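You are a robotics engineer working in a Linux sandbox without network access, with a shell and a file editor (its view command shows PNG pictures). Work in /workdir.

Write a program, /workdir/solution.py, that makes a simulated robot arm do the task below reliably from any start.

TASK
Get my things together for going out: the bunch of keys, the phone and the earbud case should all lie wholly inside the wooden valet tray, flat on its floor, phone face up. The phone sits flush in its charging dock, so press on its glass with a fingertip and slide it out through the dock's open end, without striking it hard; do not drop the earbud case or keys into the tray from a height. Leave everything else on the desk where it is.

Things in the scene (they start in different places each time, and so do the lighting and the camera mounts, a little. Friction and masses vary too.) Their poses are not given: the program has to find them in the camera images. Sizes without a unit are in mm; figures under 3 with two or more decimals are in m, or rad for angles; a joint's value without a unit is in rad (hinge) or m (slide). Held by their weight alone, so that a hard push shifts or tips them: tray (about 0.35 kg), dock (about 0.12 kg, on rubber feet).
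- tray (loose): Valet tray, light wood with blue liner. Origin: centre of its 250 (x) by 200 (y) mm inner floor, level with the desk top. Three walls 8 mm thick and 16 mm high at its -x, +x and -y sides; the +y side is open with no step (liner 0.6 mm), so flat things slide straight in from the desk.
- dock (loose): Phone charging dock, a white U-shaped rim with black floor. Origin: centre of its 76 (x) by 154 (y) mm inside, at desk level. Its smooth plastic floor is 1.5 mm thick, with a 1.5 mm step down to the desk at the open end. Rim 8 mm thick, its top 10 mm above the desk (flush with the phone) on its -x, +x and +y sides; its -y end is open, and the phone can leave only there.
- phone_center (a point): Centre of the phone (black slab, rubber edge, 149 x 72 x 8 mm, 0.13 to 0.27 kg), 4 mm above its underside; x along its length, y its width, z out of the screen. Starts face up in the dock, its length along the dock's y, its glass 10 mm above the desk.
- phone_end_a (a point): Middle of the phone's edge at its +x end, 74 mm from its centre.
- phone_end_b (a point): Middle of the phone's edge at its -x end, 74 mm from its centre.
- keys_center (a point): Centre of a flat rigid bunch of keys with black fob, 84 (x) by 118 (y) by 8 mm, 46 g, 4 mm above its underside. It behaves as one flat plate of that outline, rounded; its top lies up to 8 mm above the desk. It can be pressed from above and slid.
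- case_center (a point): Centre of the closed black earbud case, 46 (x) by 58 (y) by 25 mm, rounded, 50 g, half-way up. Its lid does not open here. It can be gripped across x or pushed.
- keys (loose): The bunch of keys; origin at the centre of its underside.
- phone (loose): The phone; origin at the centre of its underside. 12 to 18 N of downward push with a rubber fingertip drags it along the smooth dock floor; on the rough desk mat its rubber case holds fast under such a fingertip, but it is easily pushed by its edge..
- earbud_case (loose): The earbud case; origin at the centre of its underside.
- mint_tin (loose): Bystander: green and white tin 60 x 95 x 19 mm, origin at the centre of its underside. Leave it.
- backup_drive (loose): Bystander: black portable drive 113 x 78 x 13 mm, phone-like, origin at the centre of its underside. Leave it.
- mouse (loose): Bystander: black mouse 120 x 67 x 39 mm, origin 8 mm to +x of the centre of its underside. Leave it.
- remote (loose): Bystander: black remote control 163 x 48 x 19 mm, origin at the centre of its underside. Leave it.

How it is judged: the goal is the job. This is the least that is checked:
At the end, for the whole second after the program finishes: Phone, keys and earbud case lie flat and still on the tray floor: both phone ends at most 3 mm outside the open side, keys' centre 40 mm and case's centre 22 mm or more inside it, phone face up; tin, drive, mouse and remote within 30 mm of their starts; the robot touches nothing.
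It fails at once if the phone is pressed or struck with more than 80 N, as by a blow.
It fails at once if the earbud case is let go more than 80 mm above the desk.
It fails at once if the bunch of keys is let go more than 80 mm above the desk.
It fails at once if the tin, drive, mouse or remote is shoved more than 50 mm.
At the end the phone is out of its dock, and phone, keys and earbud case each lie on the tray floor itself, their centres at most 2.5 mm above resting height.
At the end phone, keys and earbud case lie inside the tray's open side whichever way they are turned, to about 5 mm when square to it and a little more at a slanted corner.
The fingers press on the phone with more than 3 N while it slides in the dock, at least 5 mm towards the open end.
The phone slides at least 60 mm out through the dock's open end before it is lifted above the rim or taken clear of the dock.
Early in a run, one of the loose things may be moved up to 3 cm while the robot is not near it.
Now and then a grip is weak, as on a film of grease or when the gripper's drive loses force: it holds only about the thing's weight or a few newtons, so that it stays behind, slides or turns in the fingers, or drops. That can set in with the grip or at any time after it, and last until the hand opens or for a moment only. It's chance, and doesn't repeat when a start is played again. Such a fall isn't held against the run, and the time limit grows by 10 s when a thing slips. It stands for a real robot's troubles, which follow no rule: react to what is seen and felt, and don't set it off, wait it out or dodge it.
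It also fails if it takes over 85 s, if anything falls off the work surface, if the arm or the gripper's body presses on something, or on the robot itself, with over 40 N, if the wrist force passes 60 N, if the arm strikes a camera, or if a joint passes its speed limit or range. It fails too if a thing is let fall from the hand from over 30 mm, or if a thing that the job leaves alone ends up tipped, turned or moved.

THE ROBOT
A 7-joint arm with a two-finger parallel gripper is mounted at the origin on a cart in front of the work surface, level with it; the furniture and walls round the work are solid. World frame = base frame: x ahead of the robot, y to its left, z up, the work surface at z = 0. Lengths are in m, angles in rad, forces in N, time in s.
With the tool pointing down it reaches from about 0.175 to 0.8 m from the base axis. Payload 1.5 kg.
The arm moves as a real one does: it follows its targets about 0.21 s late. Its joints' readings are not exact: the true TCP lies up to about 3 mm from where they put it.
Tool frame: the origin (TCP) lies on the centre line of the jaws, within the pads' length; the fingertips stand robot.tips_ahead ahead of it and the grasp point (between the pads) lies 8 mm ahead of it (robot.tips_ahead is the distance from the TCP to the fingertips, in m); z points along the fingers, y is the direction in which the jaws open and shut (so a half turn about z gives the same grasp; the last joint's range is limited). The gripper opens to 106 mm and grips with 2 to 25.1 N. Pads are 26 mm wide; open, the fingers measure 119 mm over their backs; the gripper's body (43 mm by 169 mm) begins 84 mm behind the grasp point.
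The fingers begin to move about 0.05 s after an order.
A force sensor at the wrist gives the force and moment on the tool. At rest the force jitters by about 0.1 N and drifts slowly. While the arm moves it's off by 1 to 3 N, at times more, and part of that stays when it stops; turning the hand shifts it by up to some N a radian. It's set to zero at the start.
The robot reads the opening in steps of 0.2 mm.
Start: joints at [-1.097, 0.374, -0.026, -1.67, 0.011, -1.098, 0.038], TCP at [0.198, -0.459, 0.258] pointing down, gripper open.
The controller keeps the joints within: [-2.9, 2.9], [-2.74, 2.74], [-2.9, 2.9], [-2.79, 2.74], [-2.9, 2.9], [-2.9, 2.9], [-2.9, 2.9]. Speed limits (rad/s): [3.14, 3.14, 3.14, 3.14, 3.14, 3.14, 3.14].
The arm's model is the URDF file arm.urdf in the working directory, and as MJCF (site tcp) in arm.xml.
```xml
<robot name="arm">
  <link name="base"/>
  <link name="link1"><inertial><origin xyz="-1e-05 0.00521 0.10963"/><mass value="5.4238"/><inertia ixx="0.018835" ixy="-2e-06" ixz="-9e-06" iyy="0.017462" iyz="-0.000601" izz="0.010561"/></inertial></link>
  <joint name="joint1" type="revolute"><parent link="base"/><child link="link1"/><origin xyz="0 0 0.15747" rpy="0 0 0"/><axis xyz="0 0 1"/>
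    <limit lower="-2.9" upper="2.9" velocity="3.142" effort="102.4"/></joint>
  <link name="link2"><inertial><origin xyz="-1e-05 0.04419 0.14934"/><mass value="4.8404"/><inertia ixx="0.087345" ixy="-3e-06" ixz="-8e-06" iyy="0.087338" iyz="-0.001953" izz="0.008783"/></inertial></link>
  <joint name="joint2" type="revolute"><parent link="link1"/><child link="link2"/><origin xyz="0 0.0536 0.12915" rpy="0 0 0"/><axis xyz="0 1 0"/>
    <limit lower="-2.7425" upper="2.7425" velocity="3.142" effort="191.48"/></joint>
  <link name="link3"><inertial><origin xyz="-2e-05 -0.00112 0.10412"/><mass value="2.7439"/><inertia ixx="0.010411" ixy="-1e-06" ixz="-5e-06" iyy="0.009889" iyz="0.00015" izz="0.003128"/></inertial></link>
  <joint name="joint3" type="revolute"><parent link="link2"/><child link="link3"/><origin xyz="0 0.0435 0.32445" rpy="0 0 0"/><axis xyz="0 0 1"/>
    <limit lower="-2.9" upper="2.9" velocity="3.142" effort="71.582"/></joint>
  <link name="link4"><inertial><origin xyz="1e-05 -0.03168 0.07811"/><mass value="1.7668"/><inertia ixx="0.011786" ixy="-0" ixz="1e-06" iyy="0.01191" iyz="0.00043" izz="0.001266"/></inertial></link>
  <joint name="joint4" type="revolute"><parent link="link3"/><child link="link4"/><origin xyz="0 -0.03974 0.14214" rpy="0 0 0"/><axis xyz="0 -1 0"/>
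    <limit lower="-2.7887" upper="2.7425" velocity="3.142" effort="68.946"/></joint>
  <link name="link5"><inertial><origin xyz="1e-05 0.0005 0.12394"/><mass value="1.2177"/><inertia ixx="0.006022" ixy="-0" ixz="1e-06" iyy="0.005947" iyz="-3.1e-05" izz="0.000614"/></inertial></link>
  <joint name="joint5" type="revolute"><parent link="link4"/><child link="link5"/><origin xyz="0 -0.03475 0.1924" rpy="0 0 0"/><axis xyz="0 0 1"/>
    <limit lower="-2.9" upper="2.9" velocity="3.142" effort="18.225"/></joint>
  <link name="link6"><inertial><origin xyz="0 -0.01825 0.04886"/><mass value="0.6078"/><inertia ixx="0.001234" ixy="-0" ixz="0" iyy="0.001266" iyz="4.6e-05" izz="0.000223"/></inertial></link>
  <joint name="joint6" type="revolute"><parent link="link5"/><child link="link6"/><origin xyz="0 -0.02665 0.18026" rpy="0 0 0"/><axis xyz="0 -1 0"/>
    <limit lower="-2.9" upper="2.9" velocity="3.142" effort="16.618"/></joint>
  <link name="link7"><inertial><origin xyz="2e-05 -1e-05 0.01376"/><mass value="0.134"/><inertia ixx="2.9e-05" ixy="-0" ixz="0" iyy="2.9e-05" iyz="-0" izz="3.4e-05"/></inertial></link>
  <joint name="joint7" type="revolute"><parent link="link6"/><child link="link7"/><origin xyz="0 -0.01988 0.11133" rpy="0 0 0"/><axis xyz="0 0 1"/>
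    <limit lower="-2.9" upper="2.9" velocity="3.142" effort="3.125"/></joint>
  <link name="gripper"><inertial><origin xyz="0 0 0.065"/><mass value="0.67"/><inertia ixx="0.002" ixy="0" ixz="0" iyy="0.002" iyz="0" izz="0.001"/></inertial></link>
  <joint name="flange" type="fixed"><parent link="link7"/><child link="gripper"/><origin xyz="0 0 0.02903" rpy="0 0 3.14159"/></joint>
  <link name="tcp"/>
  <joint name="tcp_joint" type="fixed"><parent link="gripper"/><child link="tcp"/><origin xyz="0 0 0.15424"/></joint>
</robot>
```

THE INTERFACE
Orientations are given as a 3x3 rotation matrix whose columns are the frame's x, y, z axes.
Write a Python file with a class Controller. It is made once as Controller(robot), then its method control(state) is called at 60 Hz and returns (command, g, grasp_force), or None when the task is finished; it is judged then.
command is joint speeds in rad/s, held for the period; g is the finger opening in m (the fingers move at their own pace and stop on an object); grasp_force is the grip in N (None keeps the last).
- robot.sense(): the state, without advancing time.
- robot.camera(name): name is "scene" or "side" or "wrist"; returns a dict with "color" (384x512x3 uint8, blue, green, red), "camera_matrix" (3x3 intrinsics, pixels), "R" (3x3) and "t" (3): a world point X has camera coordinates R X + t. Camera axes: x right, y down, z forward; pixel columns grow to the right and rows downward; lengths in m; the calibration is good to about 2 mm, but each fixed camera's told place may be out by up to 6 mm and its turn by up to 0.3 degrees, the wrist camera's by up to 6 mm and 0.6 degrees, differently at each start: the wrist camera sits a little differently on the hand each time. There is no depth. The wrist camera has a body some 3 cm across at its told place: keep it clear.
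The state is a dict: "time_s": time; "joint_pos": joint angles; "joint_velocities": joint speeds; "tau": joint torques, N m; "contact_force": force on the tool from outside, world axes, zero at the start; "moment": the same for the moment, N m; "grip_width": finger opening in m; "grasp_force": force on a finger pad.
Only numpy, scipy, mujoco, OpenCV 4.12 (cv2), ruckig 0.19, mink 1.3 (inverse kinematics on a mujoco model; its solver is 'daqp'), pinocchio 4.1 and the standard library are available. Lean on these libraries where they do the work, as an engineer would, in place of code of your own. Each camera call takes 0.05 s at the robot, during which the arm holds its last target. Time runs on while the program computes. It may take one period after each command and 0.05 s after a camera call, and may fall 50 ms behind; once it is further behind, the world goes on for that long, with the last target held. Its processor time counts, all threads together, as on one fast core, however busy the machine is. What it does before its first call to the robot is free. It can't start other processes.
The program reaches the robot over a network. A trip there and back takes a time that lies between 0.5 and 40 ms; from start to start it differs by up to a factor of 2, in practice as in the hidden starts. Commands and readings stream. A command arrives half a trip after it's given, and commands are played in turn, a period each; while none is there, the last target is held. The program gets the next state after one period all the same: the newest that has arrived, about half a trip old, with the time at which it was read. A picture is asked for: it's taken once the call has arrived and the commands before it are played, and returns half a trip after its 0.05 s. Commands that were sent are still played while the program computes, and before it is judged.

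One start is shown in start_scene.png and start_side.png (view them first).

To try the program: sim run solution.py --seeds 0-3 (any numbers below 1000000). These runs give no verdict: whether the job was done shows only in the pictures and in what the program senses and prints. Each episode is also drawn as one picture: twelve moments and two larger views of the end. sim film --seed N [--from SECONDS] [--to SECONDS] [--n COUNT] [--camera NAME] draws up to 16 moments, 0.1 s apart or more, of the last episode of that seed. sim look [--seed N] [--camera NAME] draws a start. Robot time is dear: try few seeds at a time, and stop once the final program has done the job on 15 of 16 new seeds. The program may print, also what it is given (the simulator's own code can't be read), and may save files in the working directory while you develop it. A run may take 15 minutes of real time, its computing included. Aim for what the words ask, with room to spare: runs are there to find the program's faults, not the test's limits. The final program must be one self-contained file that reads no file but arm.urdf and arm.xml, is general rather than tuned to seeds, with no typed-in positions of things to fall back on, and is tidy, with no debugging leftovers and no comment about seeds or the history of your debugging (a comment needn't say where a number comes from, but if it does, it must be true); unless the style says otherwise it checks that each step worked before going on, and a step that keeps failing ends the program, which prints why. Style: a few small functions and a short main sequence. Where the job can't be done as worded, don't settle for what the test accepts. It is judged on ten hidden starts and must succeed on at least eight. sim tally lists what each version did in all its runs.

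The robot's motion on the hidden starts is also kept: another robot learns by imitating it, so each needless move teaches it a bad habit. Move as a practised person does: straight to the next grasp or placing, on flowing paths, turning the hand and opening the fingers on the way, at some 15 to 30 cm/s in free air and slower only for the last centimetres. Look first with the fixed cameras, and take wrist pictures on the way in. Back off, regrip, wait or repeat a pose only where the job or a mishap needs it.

View /workdir/start_scene.png

View /workdir/start_side.png

```bash
cd /workdir; ls -la; cat arm.xml; sim --help; nproc; python -V
```

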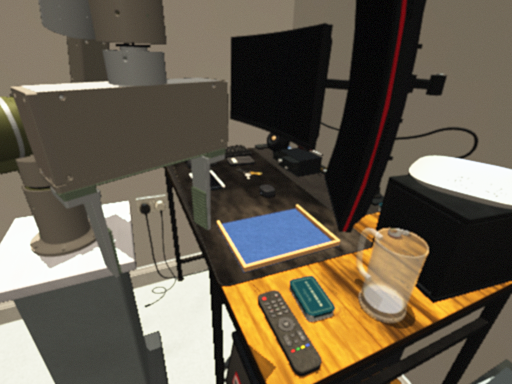

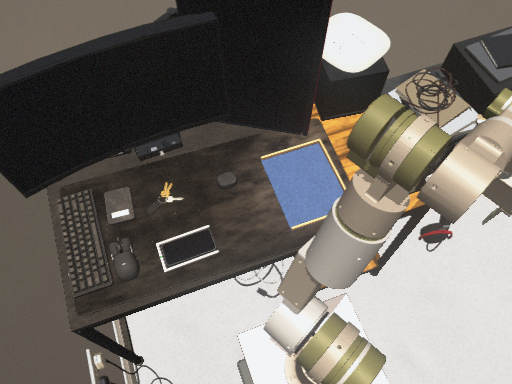

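```text
total 648
drwxr-xr-x  3 agent agent   4096 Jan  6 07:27 .
drwxr-xr-x 23 root  root    4096 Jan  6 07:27 ..
-rw-r--r--  1 agent agent   3473 Jan  1  1970 arm.urdf
-rw-r--r--  1 agent agent   2411 Jan  1  1970 arm.xml
drwxr-xr-x  2 agent agent   4096 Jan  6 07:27 pics
-rw-r--r--  1 agent agent 305594 Jan  1  1970 start_scene.png
-rw-r--r--  1 agent agent 332690 Jan  1  1970 start_side.png
<mujoco model="arm">
  <compiler angle="radian" eulerseq="XYZ"/>
  <worldbody>
    <body name="link1" pos="0 0 0.15747" euler="0 0 0">
      <joint name="joint1" axis="0 0 1" range="-2.9 2.9" armature="1.29"/>
      <inertial pos="-1e-05 0.00521 0.10963" mass="5.4238" fullinertia="0.018835 0.017462 0.010561 -2e-06 -9e-06 -0.000601"/>
      <body name="link2" pos="0 0.0536 0.12915" euler="0 0 0">
        <joint name="joint2" axis="0 1 0" range="-2.7425 2.7425" armature="3.12"/>
        <inertial pos="-1e-05 0.04419 0.14934" mass="4.8404" fullinertia="0.087345 0.087338 0.008783 -3e-06 -8e-06 -0.001953"/>
        <body name="link3" pos="0 0.0435 0.32445" euler="0 0 0">
          <joint name="joint3" axis="0 0 1" range="-2.9 2.9" armature="0.628"/>
          <inertial pos="-2e-05 -0.00112 0.10412" mass="2.7439" fullinertia="0.010411 0.009889 0.003128 -1e-06 -5e-06 0.00015"/>
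          <body name="link4" pos="0 -0.03974 0.14214" euler="0 0 0">
            <joint name="joint4" axis="0 -1 0" range="-2.7887 2.7425" armature="0.602"/>
            <inertial pos="1e-05 -0.03168 0.07811" mass="1.7668" fullinertia="0.011786 0.01191 0.001266 -0 1e-06 0.00043"/>
            <body name="link5" pos="0 -0.03475 0.1924" euler="0 0 0">
              <joint name="joint5" axis="0 0 1" range="-2.9 2.9" armature="0.112"/>
              <inertial pos="1e-05 0.0005 0.12394" mass="1.2177" fullinertia="0.006022 0.005947 0.000614 -0 1e-06 -3.1e-05"/>
              <body name="link6" pos="0 -0.02665 0.18026" euler="0 0 0">
                <joint name="joint6" axis="0 -1 0" range="-2.9 2.9" armature="0.106"/>
                <inertial pos="0 -0.01825 0.04886" mass="0.6078" fullinertia="0.001234 0.001266 0.000223 -0 0 4.6e-05"/>
                <body name="link7" pos="0 -0.01988 0.11133" euler="0 0 0">
                  <joint name="joint7" axis="0 0 1" range="-2.9 2.9" armature="0.00628"/>
                  <inertial pos="2e-05 -1e-05 0.01376" mass="0.134" fullinertia="2.9e-05 2.9e-05 3.4e-05 -0 0 -0"/>
                  <body name="gripper" pos="0 0 0.02903" euler="0 0 3.14159">
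                    <inertial pos="0 0 0.065" mass="0.67" diaginertia="0.002 0.002 0.001"/>
                    <site name="tcp" pos="0 0 0.15424"/>
                  </body>
                </body>
              </body>
            </body>
          </body>
        </body>
      </body>
    </body>
  </worldbody>
</mujoco>usage: sim [-h] {run,look,film,tally} ...

positional arguments:
  {run,look,film,tally}

options:
  -h, --help            show this help message and exit
4
Python 3.13.15
```

```bash
cd /workdir; for c in run look film tally; do sim $c --help; done; sim look --seed 1; sim look --seed 1 --camera wrist; ls pics
```

```text
usage: sim run [-h] [--seeds SEEDS] [--film] program

positional arguments:
  program

options:
  -h, --help     show this help message and exit
  --seeds SEEDS
  --film
usage: sim look [-h] [--seed SEED] [--camera CAMERA]

options:
  -h, --help       show this help message and exit
  --seed SEED
  --camera CAMERA
usage: sim film [-h] [--seed SEED] [--from START] [--to STOP] [--n N]
                [--camera CAMERA]

options:
  -h, --help       show this help message and exit
  --seed SEED
  --from START
  --to STOP
  --n N
  --camera CAMERA
usage: sim tally [-h] [program]

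positional arguments:
  program

options:
  -h, --help  show this help message and exit
picture: /workdir/pics/look_1.png
picture: /workdir/pics/look_2.png
look_1.png
look_2.png
```

View /workdir/pics/look_1.png

View /workdir/pics/look_2.png

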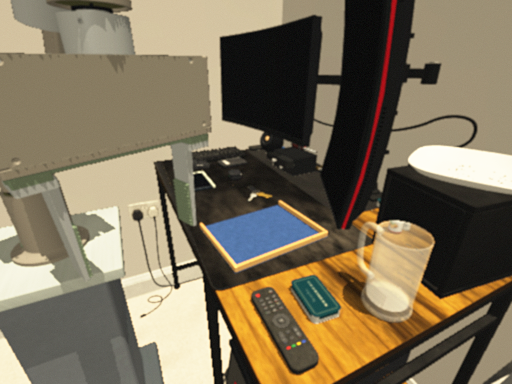

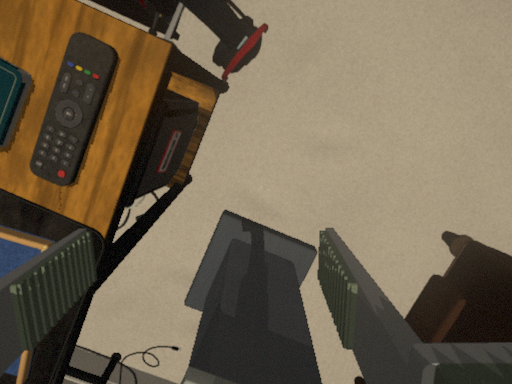

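```bash
cd /workdir; mkdir -p dev looks; for s in $(seq 0 23); do f=$(sim look --seed $s --camera side | awk '{print $2}'); mv $f looks/side_$s.png; done
python -c "
import cv2,numpy as np
ims=[cv2.imread(f'looks/side_{s}.png') for s in range(24)]
print(ims[0].shape)
for k in range(2):
  cv2.imwrite(f'dev/m{k}.png',np.vstack([np.hstack(ims[k*12+r*4:k*12+r*4+4]) for r in range(3)]))
"
cat > dev/probe.py <<'E'
import numpy as np, pickle, time
class Controller:
    def __init__(s, robot):
        s.r=robot
        print([a for a in dir(robot) if not a.startswith('_')], robot.tips_ahead)
    def control(s, st):
        print(st)
        d={n:s.r.camera(n) for n in ('scene','side','wrist')}
        for n in d: print(n,{k:v for k,v in d[n].items() if k!='color'}, -np.array(d[n]['R']).T@d[n]['t'])
        d['st']=st
        pickle.dump(d,open(f'/workdir/dev/probe_{int(time.time()*10)}.pkl','wb'))
        return None
E
sim run dev/probe.py --seeds 0-1; ls dev
```

```text
(384, 512, 3)
seed 0: ran (1.53 s)
  peaks (forces smoothed over 0.04 s; joint_speed as a share of its limit): {'wrist_N': 0.08, 'joint_speed': 0.0}
  printed:
    ['IKError', 'camera', 'sense', 'tips_ahead'] 0.019
    {'time_s': 0.0, 'joint_pos': array([-1.09664054,  0.37382335, -0.02523543, -1.6767531 ,  0.01269161,
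           -1.09837023,  0.03780831]), 'joint_velocities': array([-5.76374727e-03, -1.71767562e-03, -4.71761755e-03, -6.23533833e-05,
            7.71893844e-04,  5.10450359e-03,  3.97066724e-04]), 'tau': array([-8.37834902e-02, -2.60392794e+01, -1.64720957e+00,  9.20560629e+00,
           -6.40880750e-01,  3.29645918e-02,  6.97965398e-03]), 'contact_force': array([0., 0., 0.]), 'moment': array([-0.00317701, -0.00205501, -0.00477873]), 'grasp_force': 0.0, 'grip_width': 0.10596299999999999}
    scene {'camera_matrix': array([[277.51906612,   0.        , 254.04944804],
           [  0.        , 277.51906612, 194.1431416 ],
           [  0.        ,   0.        ,   1.        ]]), 'R': array([[ 0.90424678, -0.42601475, -0.029141  ],
           [-0.20446181, -0.37205118, -0.90541332],
           [ 0.37487749,  0.8246753 , -0.42352983]]), 't': array([-0.47228674,  0.12289488,  0.70654536])} [ 0.18732312 -0.73814844  0.39675079]
    side {'camera_matrix': array([[443.38416167,   0.        , 253.67464584],
           [  0.        , 443.38416167, 187.55440247],
           [  0.        ,   0.        ,   1.        ]]), 'R': array([[-0.41217872, -0.9110505 , -0.00978156],
           [-0.78880172,  0.36220243, -0.49658961],
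           [ 0.45596112, -0.19696796, -0.86793034]]), 't': array([0.16723687, 0.43551225, 1.11485583])} [-0.09586663  0.21420852  1.1855239 ]
    wrist {'camera_matrix': array([[344.99299075,   0.        , 254.93107088],
           [  0.        , 344.99299075, 192.10059147],
           [  0.        ,   0.        ,   1.        ]]), 'R': array([[-0.91817395, -0.39616935, -0.00253982],
           [-0.38410921,  0.88861615,  0.2506421 ],
           [-0.09703979,  0.23110861, -0.96807649]]), 't': array([-0.01740135,  0.4485148 ,  0.51692293])} [ 0.2064633  -0.52491671  0.38796005]
seed 1: ran (1.51 s)
  peaks (forces smoothed over 0.04 s; joint_speed as a share of its limit): {'wrist_N': 0.08, 'joint_speed': 0.0}
  printed:
    ['IKError', 'camera', 'sense', 'tips_ahead'] 0.019
    {'time_s': 0.0, 'joint_pos': array([-1.09663707,  0.37382652, -0.02524027, -1.67675655,  0.01269259,
           -1.09836106,  0.03780146]), 'joint_velocities': array([-0.00521923, -0.00033481,  0.00238661,  0.00315896,  0.00123931,
            0.00227806,  0.00146387]), 'tau': array([-8.27622246e-02, -2.60316802e+01, -1.64355636e+00,  9.21465227e+00,
           -6.34111492e-01,  3.58832118e-02,  6.86067116e-03]), 'contact_force': array([0., 0., 0.]), 'moment': array([ 0.0047157 , -0.01078929,  0.00319212]), 'grasp_force': 0.0, 'grip_width': 0.10596299999999999}
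    scene {'camera_matrix': array([[277.51906612,   0.        , 254.04944804],
           [  0.        , 277.51906612, 194.1431416 ],
           [  0.        ,   0.        ,   1.        ]]), 'R': array([[ 0.90112319, -0.43355772, -0.00216921],
           [-0.18678497, -0.38369629, -0.9043719 ],
           [ 0.3912651 ,  0.81535567, -0.42673968]]), 't': array([-0.494566  ,  0.1230632 ,  0.67769148])} [ 0.20349422 -0.7197636   0.39941993]
    side {'camera_matrix': array([[443.38416167,   0.        , 253.67464584],
           [  0.        , 443.38416167, 187.55440247],
           [  0.        ,   0.        ,   1.        ]]), 'R': array([[-0.43139149, -0.90215978, -0.00301763],
           [-0.79082397,  0.37975882, -0.47997987],
           [ 0.43416451, -0.20467282, -0.87727431]]), 't': array([0.16762984, 0.43501208, 1.13923725])} [-0.07828432  0.21920012  1.20872646]
    wrist {'camera_matrix': array([[344.99299075,   0.        , 254.93107088],
           [  0.        , 344.99299075, 192.10059147],
           [  0.        ,   0.        ,   1.        ]]), 'R': array([[-0.91814444, -0.39623749, -0.00257743],
           [-0.3841847 ,  0.88858592,  0.25063356],
           [-0.09702014,  0.23110801, -0.9680786 ]]), 't': array([-0.01737544,  0.44852549,  0.51692213])} [ 0.20651532 -0.52490308  0.38796093]
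2 run
m0.png
m1.png
probe.py
probe_17992208752.pkl
probe_17992208753.pkl
```

View /workdir/dev/m0.png

View /workdir/dev/m1.png

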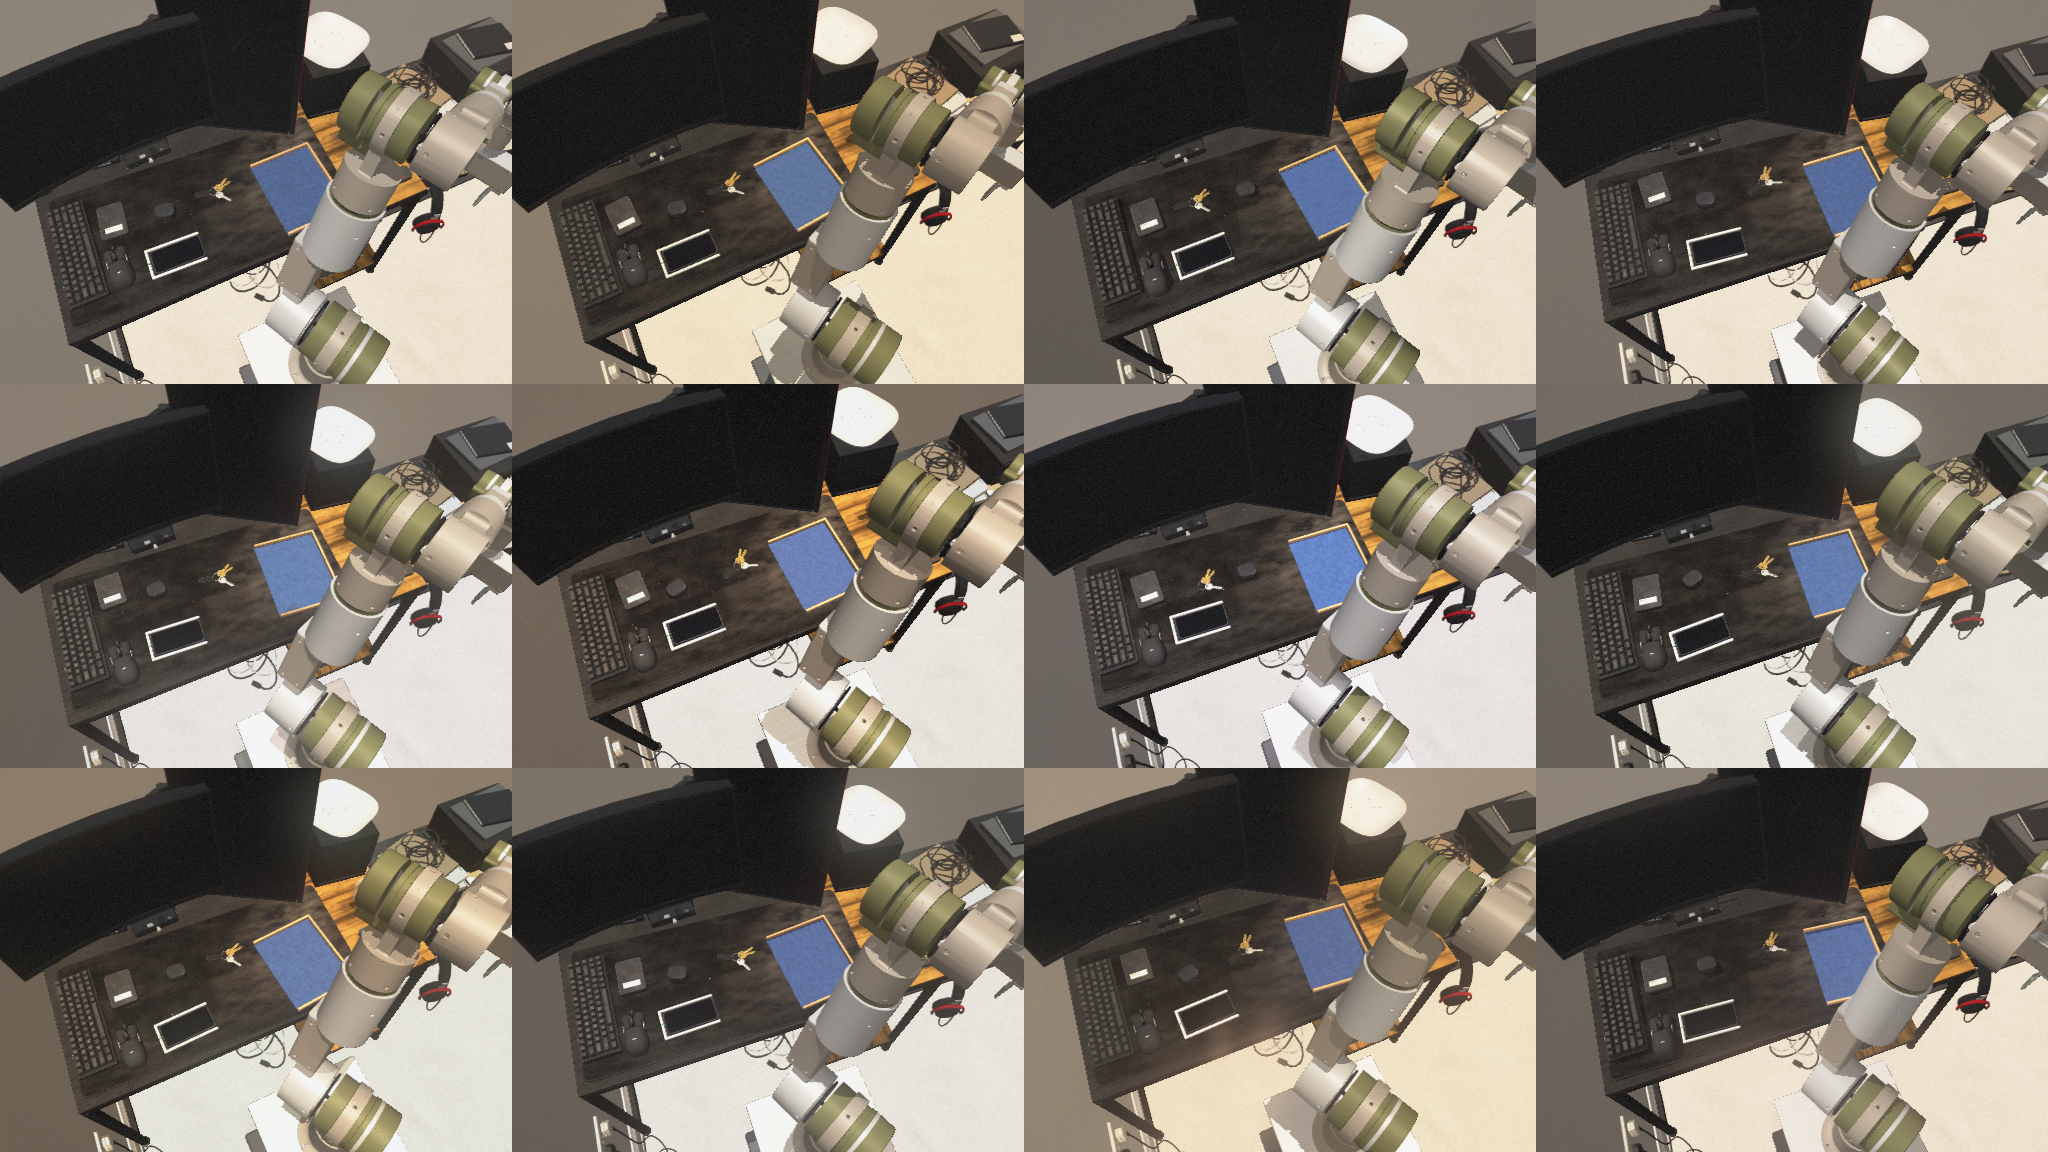

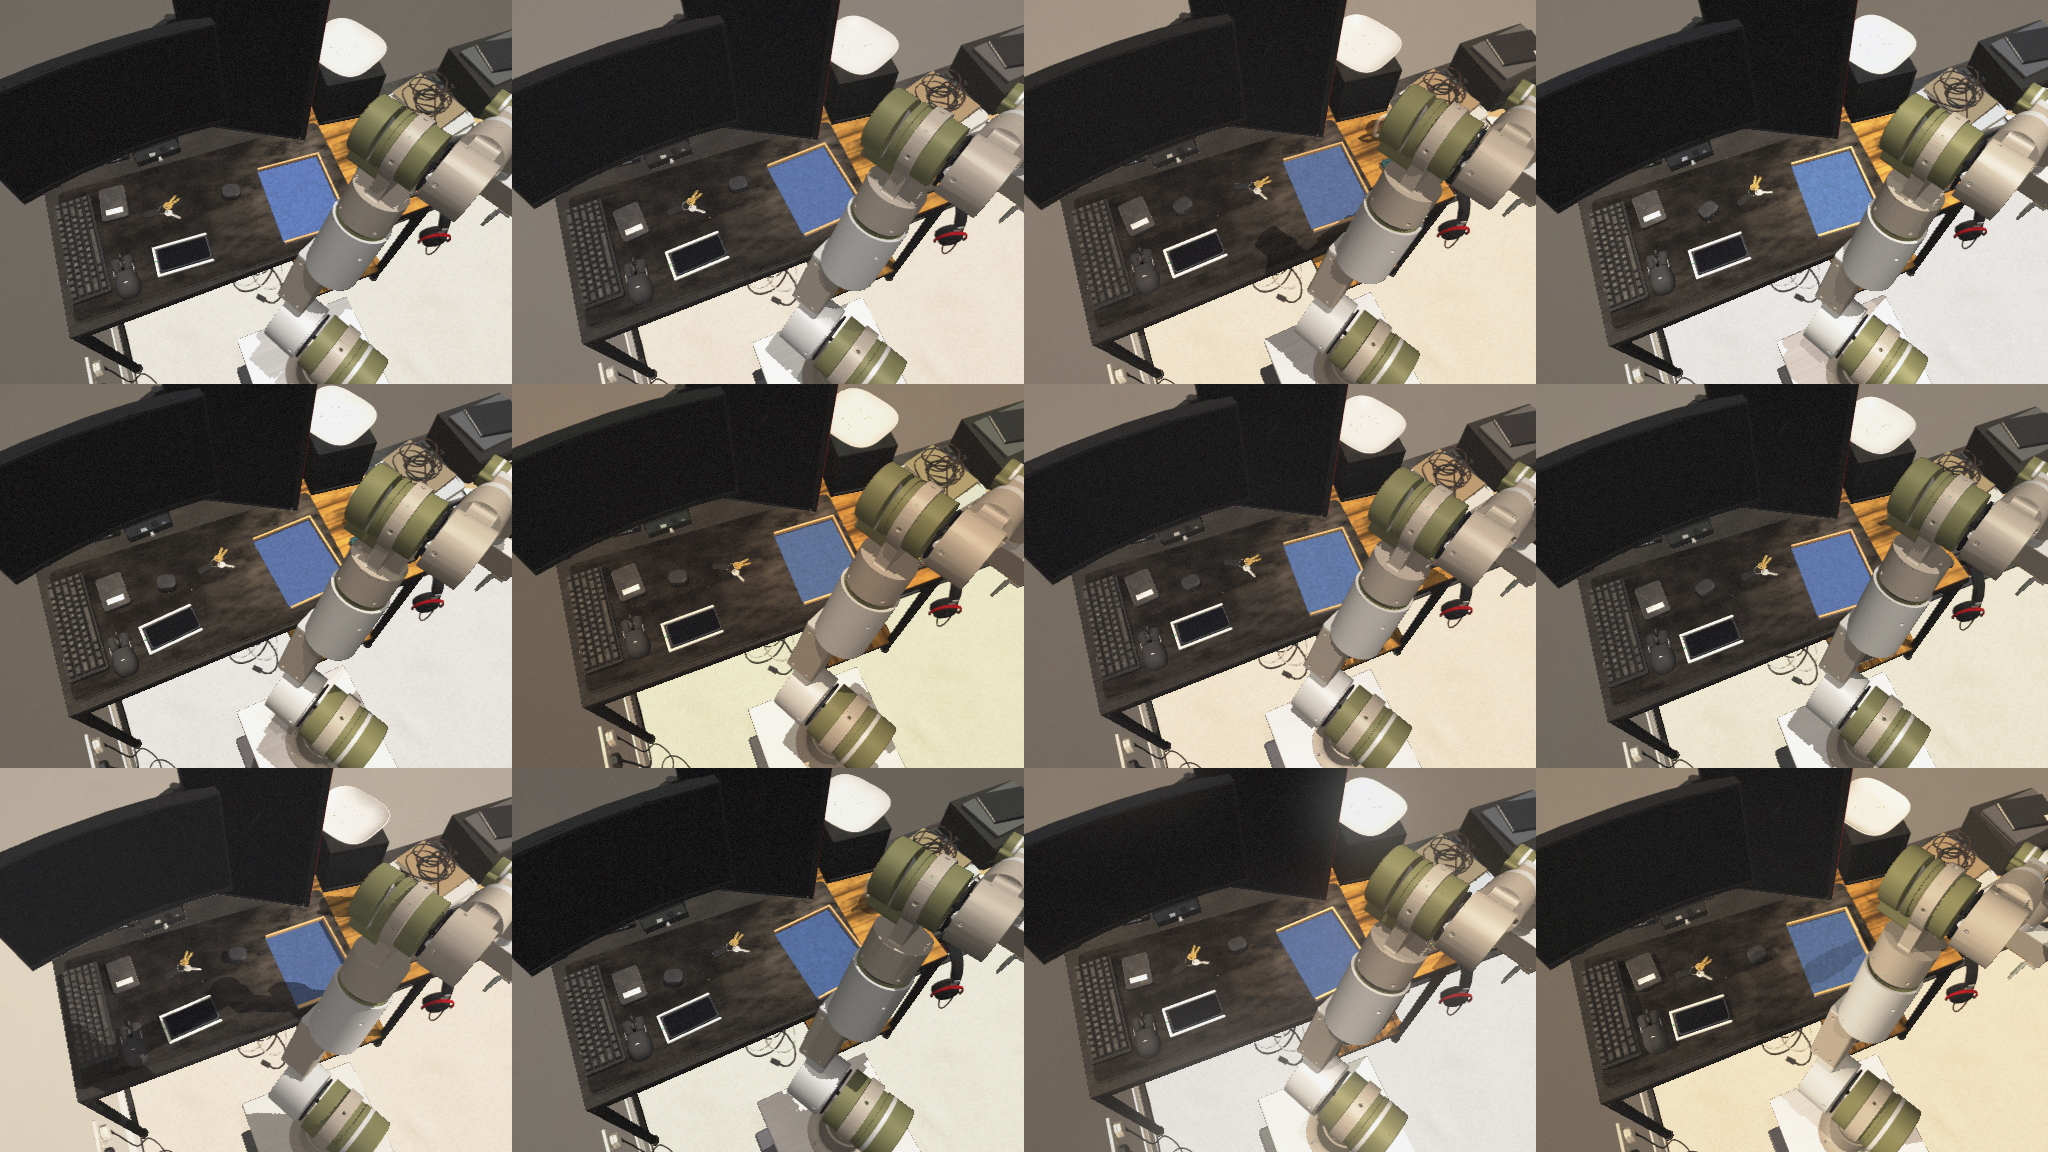

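```bash
cd /workdir; cat > dev/util.py <<'E'
import numpy as np, cv2, pickle, glob
def rect(c, z=0, x0=0.15,x1=0.8,y0=-0.55,y1=0.65,res=0.001):
    # rows: x decreasing, cols: y decreasing
    K,R,t=c['camera_matrix'],c['R'],c['t']
    A=np.array([[0,-res,x1],[-res,0,y1],[0,0,z]])
    H=K@(R@A+np.outer(t,[0,0,1]))
    return cv2.warpPerspective(c['color'],H,(int((y1-y0)/res),int((x1-x0)/res)),flags=cv2.INTER_CUBIC|cv2.WARP_INVERSE_MAP)
def gam(im,g=0.55): return (255*(im/255.)**g).astype(np.uint8)
def grid(im,x1=0.8,y1=0.65,res=0.001):
    im=im.copy()
    for x in np.arange(0,1,0.1):
        r=int((x1-x)/res); cv2.line(im,(0,r),(15,r),(0,255,0)); cv2.putText(im,f'{x:.1f}',(15,r),0,.4,(0,255,0))
    for y in np.arange(-.6,1,0.1):
        r=int((y1-y)/res); cv2.line(im,(r,0),(r,15),(0,255,0)); cv2.putText(im,f'{y:.1f}',(r,25),0,.4,(0,255,0))
    return im
E
cd dev; python -c "
from util import *
ds=[pickle.load(open(f,'rb')) for f in sorted(glob.glob('probe*.pkl'))]
cv2.imwrite('a.png',np.vstack([grid(gam(rect(ds[0][n]))) for n in ('side','scene')]))
cv2.imwrite('b.png',np.hstack([cv2.resize(gam(ds[0][n]['color']),None,fx=2,fy=2,interpolation=cv2.INTER_CUBIC) for n in ('side','scene')]))
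"
```

View /workdir/dev/a.png

View /workdir/dev/b.png

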